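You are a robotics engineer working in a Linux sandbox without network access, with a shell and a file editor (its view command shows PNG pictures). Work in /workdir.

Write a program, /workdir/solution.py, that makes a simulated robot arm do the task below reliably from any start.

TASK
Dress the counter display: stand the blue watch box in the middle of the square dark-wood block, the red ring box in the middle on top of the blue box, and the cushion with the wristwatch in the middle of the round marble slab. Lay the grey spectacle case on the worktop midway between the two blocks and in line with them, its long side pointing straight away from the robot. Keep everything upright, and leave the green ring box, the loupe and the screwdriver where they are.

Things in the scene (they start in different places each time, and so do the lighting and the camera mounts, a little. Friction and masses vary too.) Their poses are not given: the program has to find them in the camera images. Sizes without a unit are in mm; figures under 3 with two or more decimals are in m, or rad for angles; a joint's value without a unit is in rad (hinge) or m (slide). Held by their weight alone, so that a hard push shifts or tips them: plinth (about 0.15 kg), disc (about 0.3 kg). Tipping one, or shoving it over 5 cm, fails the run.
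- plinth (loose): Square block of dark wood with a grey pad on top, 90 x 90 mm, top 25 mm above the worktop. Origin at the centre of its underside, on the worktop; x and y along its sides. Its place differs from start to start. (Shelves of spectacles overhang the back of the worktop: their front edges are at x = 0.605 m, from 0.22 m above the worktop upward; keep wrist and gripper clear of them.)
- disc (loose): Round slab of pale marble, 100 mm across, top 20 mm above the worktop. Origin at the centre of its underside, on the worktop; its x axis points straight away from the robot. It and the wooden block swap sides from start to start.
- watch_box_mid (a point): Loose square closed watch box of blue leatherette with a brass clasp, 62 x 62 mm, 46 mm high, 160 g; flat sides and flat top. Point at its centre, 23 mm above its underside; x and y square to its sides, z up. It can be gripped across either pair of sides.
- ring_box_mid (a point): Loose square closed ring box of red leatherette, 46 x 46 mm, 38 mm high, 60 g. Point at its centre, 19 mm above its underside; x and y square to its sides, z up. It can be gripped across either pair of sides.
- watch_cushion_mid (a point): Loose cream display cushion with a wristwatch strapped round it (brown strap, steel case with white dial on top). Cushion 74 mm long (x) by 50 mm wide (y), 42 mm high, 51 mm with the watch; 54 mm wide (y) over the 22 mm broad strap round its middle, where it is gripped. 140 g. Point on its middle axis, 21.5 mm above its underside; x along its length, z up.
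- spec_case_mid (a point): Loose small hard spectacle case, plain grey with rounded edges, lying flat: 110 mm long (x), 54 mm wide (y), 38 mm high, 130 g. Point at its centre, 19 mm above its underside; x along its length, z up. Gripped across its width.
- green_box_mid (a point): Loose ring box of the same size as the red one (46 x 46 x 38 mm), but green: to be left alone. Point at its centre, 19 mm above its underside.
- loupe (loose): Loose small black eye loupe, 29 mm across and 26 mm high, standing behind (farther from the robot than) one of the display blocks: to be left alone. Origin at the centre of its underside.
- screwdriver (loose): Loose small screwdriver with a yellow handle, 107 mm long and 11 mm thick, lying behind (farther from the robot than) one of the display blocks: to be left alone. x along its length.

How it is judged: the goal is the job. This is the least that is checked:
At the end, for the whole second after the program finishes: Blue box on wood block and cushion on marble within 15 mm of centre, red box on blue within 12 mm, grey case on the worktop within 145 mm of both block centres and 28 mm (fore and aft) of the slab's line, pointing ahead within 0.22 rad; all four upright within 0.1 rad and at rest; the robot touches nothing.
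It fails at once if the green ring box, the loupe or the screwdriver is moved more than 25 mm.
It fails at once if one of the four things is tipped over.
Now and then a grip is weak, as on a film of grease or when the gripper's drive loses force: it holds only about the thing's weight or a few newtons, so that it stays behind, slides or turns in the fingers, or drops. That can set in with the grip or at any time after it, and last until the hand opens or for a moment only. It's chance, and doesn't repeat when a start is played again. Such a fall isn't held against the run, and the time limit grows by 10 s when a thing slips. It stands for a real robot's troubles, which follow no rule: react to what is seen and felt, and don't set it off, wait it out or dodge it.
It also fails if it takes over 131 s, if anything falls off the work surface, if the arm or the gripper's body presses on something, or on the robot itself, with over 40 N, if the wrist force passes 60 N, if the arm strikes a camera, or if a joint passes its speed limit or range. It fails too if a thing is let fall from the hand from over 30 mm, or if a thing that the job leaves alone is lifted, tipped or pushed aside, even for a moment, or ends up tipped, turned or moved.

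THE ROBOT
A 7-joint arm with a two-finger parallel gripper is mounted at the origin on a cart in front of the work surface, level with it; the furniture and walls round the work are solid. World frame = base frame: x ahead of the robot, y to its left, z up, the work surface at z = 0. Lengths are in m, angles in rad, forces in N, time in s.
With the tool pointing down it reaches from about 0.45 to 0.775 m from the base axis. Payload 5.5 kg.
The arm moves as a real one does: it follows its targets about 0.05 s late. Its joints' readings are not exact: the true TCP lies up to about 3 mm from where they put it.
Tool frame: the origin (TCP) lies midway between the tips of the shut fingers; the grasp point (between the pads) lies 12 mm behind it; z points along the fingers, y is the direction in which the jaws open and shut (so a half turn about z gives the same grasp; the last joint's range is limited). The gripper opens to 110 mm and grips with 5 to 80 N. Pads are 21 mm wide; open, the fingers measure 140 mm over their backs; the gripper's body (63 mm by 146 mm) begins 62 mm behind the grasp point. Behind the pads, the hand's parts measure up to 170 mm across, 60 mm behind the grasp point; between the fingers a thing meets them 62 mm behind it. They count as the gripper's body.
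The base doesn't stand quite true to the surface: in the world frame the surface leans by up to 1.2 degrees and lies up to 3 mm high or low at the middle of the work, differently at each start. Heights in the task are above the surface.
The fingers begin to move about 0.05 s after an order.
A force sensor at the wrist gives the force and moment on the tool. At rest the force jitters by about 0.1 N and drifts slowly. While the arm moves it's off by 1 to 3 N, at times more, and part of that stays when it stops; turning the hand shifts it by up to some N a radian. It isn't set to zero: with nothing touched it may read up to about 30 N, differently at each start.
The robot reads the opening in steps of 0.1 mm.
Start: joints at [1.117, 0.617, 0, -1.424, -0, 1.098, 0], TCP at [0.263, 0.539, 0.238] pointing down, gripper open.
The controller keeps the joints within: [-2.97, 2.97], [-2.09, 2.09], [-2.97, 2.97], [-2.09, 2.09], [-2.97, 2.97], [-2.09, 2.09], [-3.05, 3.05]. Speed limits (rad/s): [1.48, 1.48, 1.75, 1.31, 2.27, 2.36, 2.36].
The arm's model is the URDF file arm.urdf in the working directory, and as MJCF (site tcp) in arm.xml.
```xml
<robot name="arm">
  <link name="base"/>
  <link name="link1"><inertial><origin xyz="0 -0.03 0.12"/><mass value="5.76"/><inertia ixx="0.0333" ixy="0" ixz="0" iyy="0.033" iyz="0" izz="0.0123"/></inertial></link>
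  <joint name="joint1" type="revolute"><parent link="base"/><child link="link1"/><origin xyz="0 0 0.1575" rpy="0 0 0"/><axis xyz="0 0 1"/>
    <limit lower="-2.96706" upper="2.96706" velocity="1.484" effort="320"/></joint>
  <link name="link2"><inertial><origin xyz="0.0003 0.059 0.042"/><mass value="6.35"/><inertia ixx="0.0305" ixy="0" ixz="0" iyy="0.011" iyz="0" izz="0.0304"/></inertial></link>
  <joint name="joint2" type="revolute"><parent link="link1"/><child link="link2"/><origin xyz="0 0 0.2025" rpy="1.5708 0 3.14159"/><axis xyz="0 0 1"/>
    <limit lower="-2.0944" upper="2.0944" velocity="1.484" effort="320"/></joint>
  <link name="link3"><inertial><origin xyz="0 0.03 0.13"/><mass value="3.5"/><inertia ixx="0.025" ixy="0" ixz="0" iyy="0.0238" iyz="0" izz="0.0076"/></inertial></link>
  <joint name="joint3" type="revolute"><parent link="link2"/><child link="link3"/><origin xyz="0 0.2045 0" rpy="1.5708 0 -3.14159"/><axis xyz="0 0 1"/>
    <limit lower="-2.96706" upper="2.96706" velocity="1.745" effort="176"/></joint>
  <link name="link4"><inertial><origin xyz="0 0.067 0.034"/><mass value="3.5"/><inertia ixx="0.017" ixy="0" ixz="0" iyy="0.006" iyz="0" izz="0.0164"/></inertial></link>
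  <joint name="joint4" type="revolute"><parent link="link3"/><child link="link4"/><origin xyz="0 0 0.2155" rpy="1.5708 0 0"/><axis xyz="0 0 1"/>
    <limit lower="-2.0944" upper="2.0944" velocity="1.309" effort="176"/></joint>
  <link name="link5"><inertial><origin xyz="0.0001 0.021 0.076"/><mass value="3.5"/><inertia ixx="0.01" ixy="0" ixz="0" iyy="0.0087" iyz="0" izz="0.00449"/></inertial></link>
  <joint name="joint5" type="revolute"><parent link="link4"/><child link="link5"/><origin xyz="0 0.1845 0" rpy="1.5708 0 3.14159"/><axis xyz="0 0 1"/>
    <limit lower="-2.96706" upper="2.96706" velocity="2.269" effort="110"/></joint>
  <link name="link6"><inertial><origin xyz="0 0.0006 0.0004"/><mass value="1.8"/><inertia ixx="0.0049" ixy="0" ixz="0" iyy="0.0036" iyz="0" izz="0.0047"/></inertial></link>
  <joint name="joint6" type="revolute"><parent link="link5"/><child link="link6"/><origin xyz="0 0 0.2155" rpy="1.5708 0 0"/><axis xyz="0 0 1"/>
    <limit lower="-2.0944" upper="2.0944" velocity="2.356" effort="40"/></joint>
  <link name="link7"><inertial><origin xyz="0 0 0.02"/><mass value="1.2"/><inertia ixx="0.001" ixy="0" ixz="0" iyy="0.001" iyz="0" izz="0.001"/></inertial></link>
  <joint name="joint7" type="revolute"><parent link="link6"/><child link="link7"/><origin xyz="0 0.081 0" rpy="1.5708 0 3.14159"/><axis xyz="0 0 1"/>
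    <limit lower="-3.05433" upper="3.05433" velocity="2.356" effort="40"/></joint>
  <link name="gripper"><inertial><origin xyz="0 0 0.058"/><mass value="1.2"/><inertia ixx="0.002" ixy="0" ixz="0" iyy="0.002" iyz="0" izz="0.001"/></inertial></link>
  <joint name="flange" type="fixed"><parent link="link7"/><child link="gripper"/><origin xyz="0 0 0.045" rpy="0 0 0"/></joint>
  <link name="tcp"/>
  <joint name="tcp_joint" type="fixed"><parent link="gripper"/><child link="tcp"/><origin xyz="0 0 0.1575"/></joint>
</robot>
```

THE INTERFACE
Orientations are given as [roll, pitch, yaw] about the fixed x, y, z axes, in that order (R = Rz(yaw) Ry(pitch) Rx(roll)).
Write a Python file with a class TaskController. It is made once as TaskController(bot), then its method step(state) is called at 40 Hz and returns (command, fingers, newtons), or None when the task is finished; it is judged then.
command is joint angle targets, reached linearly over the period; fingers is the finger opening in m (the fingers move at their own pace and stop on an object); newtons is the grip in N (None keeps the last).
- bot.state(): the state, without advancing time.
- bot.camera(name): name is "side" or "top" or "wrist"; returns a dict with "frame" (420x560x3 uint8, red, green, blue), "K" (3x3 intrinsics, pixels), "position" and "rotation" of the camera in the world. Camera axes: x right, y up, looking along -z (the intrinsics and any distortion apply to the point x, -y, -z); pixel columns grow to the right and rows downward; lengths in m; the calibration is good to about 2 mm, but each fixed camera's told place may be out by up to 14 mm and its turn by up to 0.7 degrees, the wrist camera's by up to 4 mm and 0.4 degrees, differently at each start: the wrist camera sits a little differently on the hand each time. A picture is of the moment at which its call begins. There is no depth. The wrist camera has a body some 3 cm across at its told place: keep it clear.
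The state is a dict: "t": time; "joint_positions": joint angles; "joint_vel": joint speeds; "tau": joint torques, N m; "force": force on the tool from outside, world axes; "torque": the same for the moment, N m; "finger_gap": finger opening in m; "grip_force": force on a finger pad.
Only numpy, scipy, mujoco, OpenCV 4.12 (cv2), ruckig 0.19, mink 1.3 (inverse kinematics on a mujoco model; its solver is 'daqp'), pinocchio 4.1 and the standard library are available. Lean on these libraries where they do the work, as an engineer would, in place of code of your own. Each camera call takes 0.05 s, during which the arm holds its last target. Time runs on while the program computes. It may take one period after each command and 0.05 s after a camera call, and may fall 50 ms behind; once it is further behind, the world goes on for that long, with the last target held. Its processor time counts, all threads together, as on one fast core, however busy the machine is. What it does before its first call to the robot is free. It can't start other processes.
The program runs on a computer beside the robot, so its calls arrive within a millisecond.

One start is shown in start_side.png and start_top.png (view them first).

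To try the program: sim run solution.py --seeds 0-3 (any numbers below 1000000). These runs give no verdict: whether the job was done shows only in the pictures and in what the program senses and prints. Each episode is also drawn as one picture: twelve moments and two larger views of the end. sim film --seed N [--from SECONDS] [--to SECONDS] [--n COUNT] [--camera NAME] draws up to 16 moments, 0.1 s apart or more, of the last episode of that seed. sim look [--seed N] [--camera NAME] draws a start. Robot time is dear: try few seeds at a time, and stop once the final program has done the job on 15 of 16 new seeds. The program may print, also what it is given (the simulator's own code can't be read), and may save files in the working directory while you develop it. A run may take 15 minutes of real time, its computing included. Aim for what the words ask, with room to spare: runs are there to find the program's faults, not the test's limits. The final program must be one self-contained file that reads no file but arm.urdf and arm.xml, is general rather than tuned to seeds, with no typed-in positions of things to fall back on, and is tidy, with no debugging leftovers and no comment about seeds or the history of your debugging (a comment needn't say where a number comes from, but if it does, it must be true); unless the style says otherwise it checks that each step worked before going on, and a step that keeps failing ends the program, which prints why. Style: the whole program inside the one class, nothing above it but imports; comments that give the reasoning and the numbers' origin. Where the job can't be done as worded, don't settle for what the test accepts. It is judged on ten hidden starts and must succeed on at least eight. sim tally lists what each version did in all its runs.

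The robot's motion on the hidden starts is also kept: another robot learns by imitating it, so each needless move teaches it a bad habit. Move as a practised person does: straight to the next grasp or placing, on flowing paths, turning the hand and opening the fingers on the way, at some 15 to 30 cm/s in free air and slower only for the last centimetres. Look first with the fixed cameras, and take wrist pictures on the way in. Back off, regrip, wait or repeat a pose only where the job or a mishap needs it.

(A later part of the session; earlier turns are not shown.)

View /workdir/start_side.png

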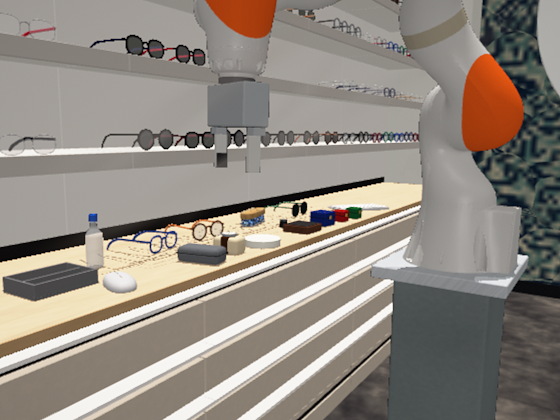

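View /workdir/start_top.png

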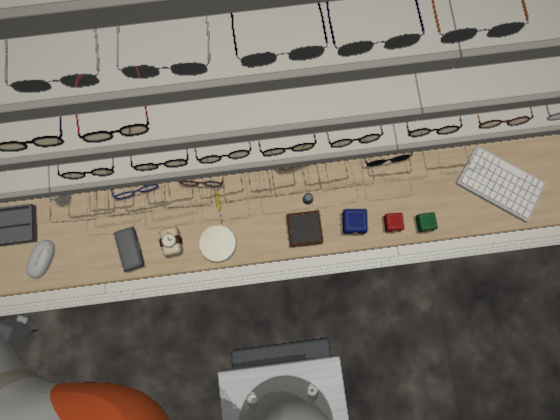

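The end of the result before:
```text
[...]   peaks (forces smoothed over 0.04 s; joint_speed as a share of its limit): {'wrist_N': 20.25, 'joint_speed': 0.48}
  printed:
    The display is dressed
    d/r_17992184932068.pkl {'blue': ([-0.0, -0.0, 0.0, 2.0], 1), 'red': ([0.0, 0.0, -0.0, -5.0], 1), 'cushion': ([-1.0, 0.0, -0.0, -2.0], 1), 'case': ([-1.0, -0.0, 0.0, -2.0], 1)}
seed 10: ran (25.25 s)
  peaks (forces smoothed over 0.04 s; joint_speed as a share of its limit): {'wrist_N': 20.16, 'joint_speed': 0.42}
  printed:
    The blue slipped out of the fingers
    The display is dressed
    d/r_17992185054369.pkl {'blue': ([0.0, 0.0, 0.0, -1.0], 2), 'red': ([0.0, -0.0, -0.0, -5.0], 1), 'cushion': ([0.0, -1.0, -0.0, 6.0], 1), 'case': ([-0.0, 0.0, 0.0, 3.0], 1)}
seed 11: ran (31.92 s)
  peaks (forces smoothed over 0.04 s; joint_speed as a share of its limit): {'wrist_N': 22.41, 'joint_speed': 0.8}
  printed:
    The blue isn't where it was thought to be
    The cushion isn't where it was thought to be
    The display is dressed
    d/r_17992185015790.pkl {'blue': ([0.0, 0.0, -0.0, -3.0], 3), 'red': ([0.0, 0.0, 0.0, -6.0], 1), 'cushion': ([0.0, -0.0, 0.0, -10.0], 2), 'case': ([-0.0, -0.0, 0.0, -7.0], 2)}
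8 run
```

```bash
cd /workdir; python show.py d/r_17992185054369.pkl | head -14; python show.py d/r_17992185015790.pkl
```

View /workdir/r0.png

View /workdir/r1.png

```text
0.00-2.25 arrived None [ 0.  0. -0. -0.  0.] [490.1 361.3  15.2 -20.5 100. ]
2.48-5.53 touched cushion [ 0.   0.  -1.9 -0.   0. ] [ 490.2 -123.9   30.5   -0.   100. ]
5.70-7.50 arrived None [-0.  0.  0.  0.  0.] [ 494.5 -246.1   10.8  154.1  100. ]
7.72-8.20 lost blue [   7.2 -367.3   29.8  204.1    0. ] [ 494.4 -245.1   68.2  153.6  100. ]
8.20-8.68 arrived None [0. 0. 0. 0. 0.] [ 494.3 -237.6  116.8  153.6  100. ]
8.68-9.70 arrived None [0. 0. 0. 0. 0.] [ 492.7 -248.3   10.9  131.6  100. ]
9.93-12.62 touched blue [ 0.   0.  -1.2 -0.   0. ] [486.1 121.6  37.8 -46.8 100. ]
12.80-14.62 arrived None [0. 0. 0. 0. 0.] [500.9 255.6  15.3 128.9 100. ]
14.85-17.23 touched case [ 0.  -0.  -0.6  0.   0. ] [487.9  -1.4  12.5   0.  100. ]
17.40-19.82 arrived None [ 0.  0. -0.  0.  0.] [ 482.5 -347.5   10.2   10.9  100. ]
20.05-22.98 touched red [ 0.   0.  -1.5 -0.   0. ] [486.1 121.5  83.6 -48.9 100. ]
23.15-23.85 arrived None [ 0.  0. -0.  0.  0.] [486.1 121.5 143.1 -48.9 100. ]
pic 0.00 top
pic 0.05 wrist
0.00-1.15 unseen None [-31.9  27.7  87.7 -81.6 -14.8] [ 442.9  383.1   97.7 1577.7   85.2]
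1.15-1.98 arrived None [-0.  0. -0.  0. -0.] [ 500.   311.1  116.  1577.7  100. ]
1.98-3.00 arrived None [ 0.  0.  0.  0. -0.] [ 492.5  360.8    6.  1654.5  100. ]
3.23-5.25 touched blue [ 0.   0.  -1.1 -0.  -0. ] [ 461.6  119.    31.4 1380.   100. ]
5.42-7.50 arrived None [ 0.  0.  0. -0.  0.] [495.7 252.3   5.8 188.3 100. ]
7.72-10.20 touched case [-0.  -0.  -1.4  0.   0. ] [462.3   2.4   6.    0.  100. ]
10.38-11.75 unseen None [ -1.5  38.3  92.5 -15.7   0. ] [ 470.9 -215.5  101.7   89.2  100. ]
11.75-12.68 arrived None [ 0. -0.  0.  0.  0.] [ 474.9 -314.7  120.2   89.2  100. ]
12.68-13.82 arrived None [ 0. -0.  0.  0.  0.] [ 491.3 -252.7    8.9   94.   100. ]
14.05-15.70 touched cushion [ 0.   0.  -1.1  0.   0. ] [ 479.9 -112.1   26.8    0.   100. ]
15.88-17.75 arrived None [ 0. -0. -0. -0.  0.] [461.    2.5   6.6   6.9 100. ]
17.98-18.95 touched case [-0.  -0.   1.6 -0.   0. ] [479.1   5.8   8.7  -0.  100. ]
19.12-20.77 arrived None [ 0. -0.  0.  0.  0.] [ 461.8  119.7   31.  -187.8  100. ]
21.00-22.62 touched blue [ 0.   0.  -7.4  0.   0. ] [ 478.4  122.9   23.9 -185.   100. ]
22.75-26.05 arrived None [0. 0. 0. 0. 0.] [ 475.  -440.2    7.5   21.1  100. ]
26.27-29.62 touched red [-0.  -0.  -3.9  0.   0. ] [ 478.4  123.    73.7 -188.6  100. ]
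29.80-30.52 arrived None [ 0.  0. -0.  0.  0.] [ 478.4  123.   135.7 -188.6  100. ]
pic 0.00 top
pic 0.05 wrist
    black?  [-1.8 -2.4 -1.2 -4.5] [0.1 0.1 0.1 1.4] 1.00 1.00
pic 1.15 wrist
pic 1.98 wrist
    blue?  [ 0.5  1.7 -4.4 83.5] [0.1 0.1 1.6 3.9] 1.00 1.00
    blue?  [  1.   -1.9 -12.3  75.4] [ 0.2  0.2  2.  11.9] 1.00 0.42
    blue?  [  0.7   2.7 -21.8  59.9] [0.2 0.2 2.1 9.5] 1.00 0.57
    blue?  [ 0.7 -1.3 -5.2 85.9] [0.1 0.1 1.7 5.8] 1.00 0.89
    blue?  [ 2.2  1.8 -8.2 90.9] [0.2 0.2 1.8 7.8] 1.00 0.63
    blue?  [ 0.4  2.3 -9.2 74.6] [ 0.2  0.3  1.8 10. ] 1.00 0.44
    blue?  [-1.5  1.5 -7.7 81. ] [0.1 0.2 1.7 7.1] 1.00 0.81
    blue?  [  0.4  -0.6 -16.   55.2] [ 0.3  0.3  2.2 15.5] 1.00 0.20
    blue?  [ -0.7   2.4 -19.5 107.9] [0.2 0.2 2.2 9.2] 1.00 0.50
    blue  [ 0.   0.  -4.2 -0. ] [0.1 0.1 1.6 3.9] 1.00 1.00
    case  [18.1  4.3 -0.1 -4.4] [0.2 0.7 1.3 5.1] 0.57 0.94
pic 2.05 wrist
    blue  [-0.  -0.  -0.7  0.5] [0.1 0.1 1.6 3.9] 1.00 1.00
    case  [18.1  4.4  0.3 -4.6] [0.2 0.8 1.3 5.1] 0.57 0.94
pic 4.67 wrist
    blue HELD [-0.3  0.3 -0.1  1.3] [0.1 0.3 0.7 5.7] 0.34 0.97
    case  [17.6  3.8  1.7  4.7] [0.4 0.4 3.2 3.8] 0.42 0.87
pic 5.42 wrist
    blue  [-0.3  0.3 -0.6  0.4] [0.1 0.3 0.7 5.7] 0.34 0.97
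    case  [-0.2  0.8  0.1  3.3] [982.7 267.6 981.2   5.3] 0.34 0.52
pic 6.50 wrist
    case  [ 19.    4.8  -2.6 -10.3] [0.1 0.1 0.9 3.3] 1.00 0.90
    case  [ 0.  -0.2 -2.8 -8.3] [0.1 0.1 0.9 3.4] 1.00 0.89
pic 9.60 wrist
    case HELD [-1.3  0.1  1.4  6.3] [0.2 0.3 0.7 8. ] 0.38 0.82
pic 10.38 wrist
    case  [-1.2  0.2  1.1  5. ] [0.2 0.1 0.7 4.3] 0.54 0.88
pic 11.75 wrist
    cushion  [-0.4  1.1  5.2 -8.8] [0.4 0.6 2.  9.6] 1.00 0.43
    cushion  [-0.4  1.1  5.2 -8.8] [0.4 0.6 2.  9.6] 1.00 0.43
    disc  [ 2.  -1.9 -0.5 97.8] [ 0.3  0.5  1.3 49. ] 0.88 0.77
    green  [  0.   -2.2  -1.  -14. ] [ 0.6  1.7  2.6 10.5] 0.58 0.92
    case  [-0.2 -1.3 -1.8  5.7] [ 7.2 51.6 76.1  5.7] 0.34 0.81
pic 12.68 wrist
    brown?  [-1.2  0.5 -1.5 94.2] [0.5 0.6 2.3 7.6] 1.00 0.61
    brown?  [  4.9 -13.   15.8 232.3] [ 0.6  0.7  2.8 15.1] 1.00 0.28
    brown?  [ 8.7  0.9  3.4 81.5] [0.7 0.7 2.9 9.9] 1.00 0.34
    brown?  [  2.   -6.9   9.9 139.5] [0.5 0.6 2.4 9.3] 1.00 0.51
    brown?  [ 3.2  1.5 -2.3 86. ] [0.6 0.6 2.5 8.4] 1.00 0.52
    brown?  [-1.6  6.4 -2.  42.2] [0.6 0.6 2.7 8.8] 1.00 0.49
    brown?  [ -6.6  -0.2  -1.4 139.5] [ 0.6  0.6  2.5 11.7] 1.00 0.54
    brown?  [ -1.5  12.2  -1.  -16.7] [ 0.7  0.7  3.1 13.3] 1.00 0.44
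    brown?  [-11.   -1.7   2.1 210.6] [ 0.6  0.6  2.4 10.9] 1.00 0.48
    cushion  [ 0.1 -0.1 -1.3  0.7] [0.5 0.6 2.3 7.5] 1.00 0.60
    green  [-0.5  3.9 -0.3  4.4] [0.6 0.5 2.4 7.2] 1.00 0.84
    red  [ 0.1  3.2 -0.5 -2.5] [0.6 1.2 2.2 8.1] 0.74 0.94
    disc  [ -0.3   2.2   1.3 -36.2] [ 0.5  1.3  2.2 65.5] 0.46 1.00
pic 12.90 wrist
    cushion  [ 0.1  0.7 -0.8 -0.5] [0.5 0.5 2.3 7.6] 1.00 0.58
    green  [-0.1  0.6 -1.4  0.8] [0.6 0.5 2.4 7.2] 1.00 0.87
    red  [-0.1  0.3 -1.9  0.9] [0.6 1.3 2.2 7.3] 0.88 0.95
    disc  [  0.1   2.    0.2 -14.7] [ 0.5  1.3  2.2 65.2] 0.46 0.98
pic 15.07 wrist
    cushion HELD [  0.2   0.5   0.2 -22. ] [ 0.6  0.1  1.3 15.1] 0.33 0.57
    disc  [ 0.1  2.6 -0.7  1.6] [ 0.3  0.3  1.6 51.2] 0.41 0.89
    case  [ 0.3  1.3  0.  -1.1] [1.  2.9 6.1 5.7] 0.37 1.00
pic 15.88 wrist
    cushion  [ -0.3   0.2  -1.5 -10.4] [0.5 0.1 1.  9.8] 0.39 0.56
    disc  [  0.3   0.9  -1.1 -17.6] [ 0.3  0.1  0.9 42.6] 0.47 0.98
pic 17.05 wrist
    cushion  [ 0.3  2.5  0.6 -7.5] [0.5 1.  1.6 8.6] 0.92 0.41
    case  [-0.1  0.7 -2.9  0.6] [0.4 0.1 2.  4.6] 0.84 0.75
    blue  [ 0.7  1.6 -0.5  3.4] [0.4 0.8 1.3 7.4] 0.51 0.83
    disc  [-0.2  2.1 -0.  38.8] [ 0.3  0.7  1.8 68.3] 0.49 0.82
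    plinth  [-0.   1.1  0.1  5.5] [0.3 0.7 1.4 3. ] 0.48 0.99
pic 18.35 wrist
    case HELD [ 0.1 -0.1  0.7 -1.5] [0.2 0.3 0.7 7.9] 0.39 0.83
    plinth  [ 0.3 -1.7  2.6  3. ] [0.2 0.7 1.5 2.9] 0.37 1.00
    disc  [ 0.6  1.4  4.8 -0.6] [ 0.3  0.6  1.4 50.2] 0.38 0.91
pic 19.12 wrist
    case  [-0.   0.   1.5 -2.4] [0.2 0.1 0.7 4.2] 0.56 0.84
pic 20.23 wrist
    blue  [ 0.1  0.3 -1.5  4.1] [0.4 0.2 1.2 5. ] 1.00 0.79
    plinth  [-0.1  0.6 -4.   0.4] [0.3 0.2 1.3 3.1] 0.57 0.97
    case  [ 0.4 -2.6 -8.3 -3.5] [0.2 0.8 1.9 3.8] 0.91 0.79
pic 21.38 wrist
    blue HELD [-0.  -0.1 -4.  -1.1] [0.3 0.2 0.9 6.1] 0.34 0.94
    plinth  [ 0.1 -1.   1.6  0.2] [0.2 0.1 0.8 2.6] 0.51 0.99
    case  [-0.1 -0.   3.5 -2.2] [0.2 0.6 1.3 3.6] 0.56 0.78
pic 22.75 wrist
    blue  [ 0. -0. -0. -3.] [0.3 0.1 0.7 5.7] 0.32 1.00
    plinth  [ 0.  -0.5  0.7 -0.9] [0.2 0.1 0.6 2.6] 0.41 1.00
    case  [-0.4 -0.6 -0.6 -0.8] [0.4 1.9 3.8 3.7] 0.34 1.00
pic 25.55 wrist
    red  [-0.8 -0.6 -4.2  6.7] [0.6 0.2 1.6 7. ] 1.00 0.98
    green  [-1.7  1.7 -9.6 22.2] [ 0.5  0.7  1.7 10.6] 0.87 0.65
pic 28.82 wrist
    red HELD [ 0.6 -0.4  4.  -7.2] [0.5 0.2 1.5 8.9] 0.30 0.96
    blue  [ 0.3  0.3  1.  -2. ] [0.4 0.2 1.4 7.6] 0.44 1.00
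    plinth  [-0.1  0.2 -1.7 -0.8] [0.4 0.2 1.3 3.5] 0.46 0.99
    case  [ 0.1 -0.5 -1.9 -7.2] [0.3 0.8 1.6 3.7] 1.00 0.79
pic 29.80 wrist
    red  [ 0.5 -0.1  0.2 -4.9] [0.4 0.1 0.9 8. ] 0.44 0.98
    blue  [ 0.1 -0.3  0.8  3. ] [0.4 0.1 0.9 6. ] 0.46 1.00
    plinth  [ 0.  -0.7  0.7 -0.1] [0.3 0.1 1.  3.1] 0.46 0.99
    case  [0.1 0.5 3.3 1.6] [0.3 0.7 1.5 4.3] 0.63 0.77
pic 30.52 top
pic 30.52 wrist
cpu [0.016, 0.018, 0.018, 0.019, 0.034, 0.041, 0.073, 0.105] gaps [ 75.  75.  75.  75.  75.  75.  75.  75.  75.  75.  75.  75.  75.  75.  75. 125.]
```

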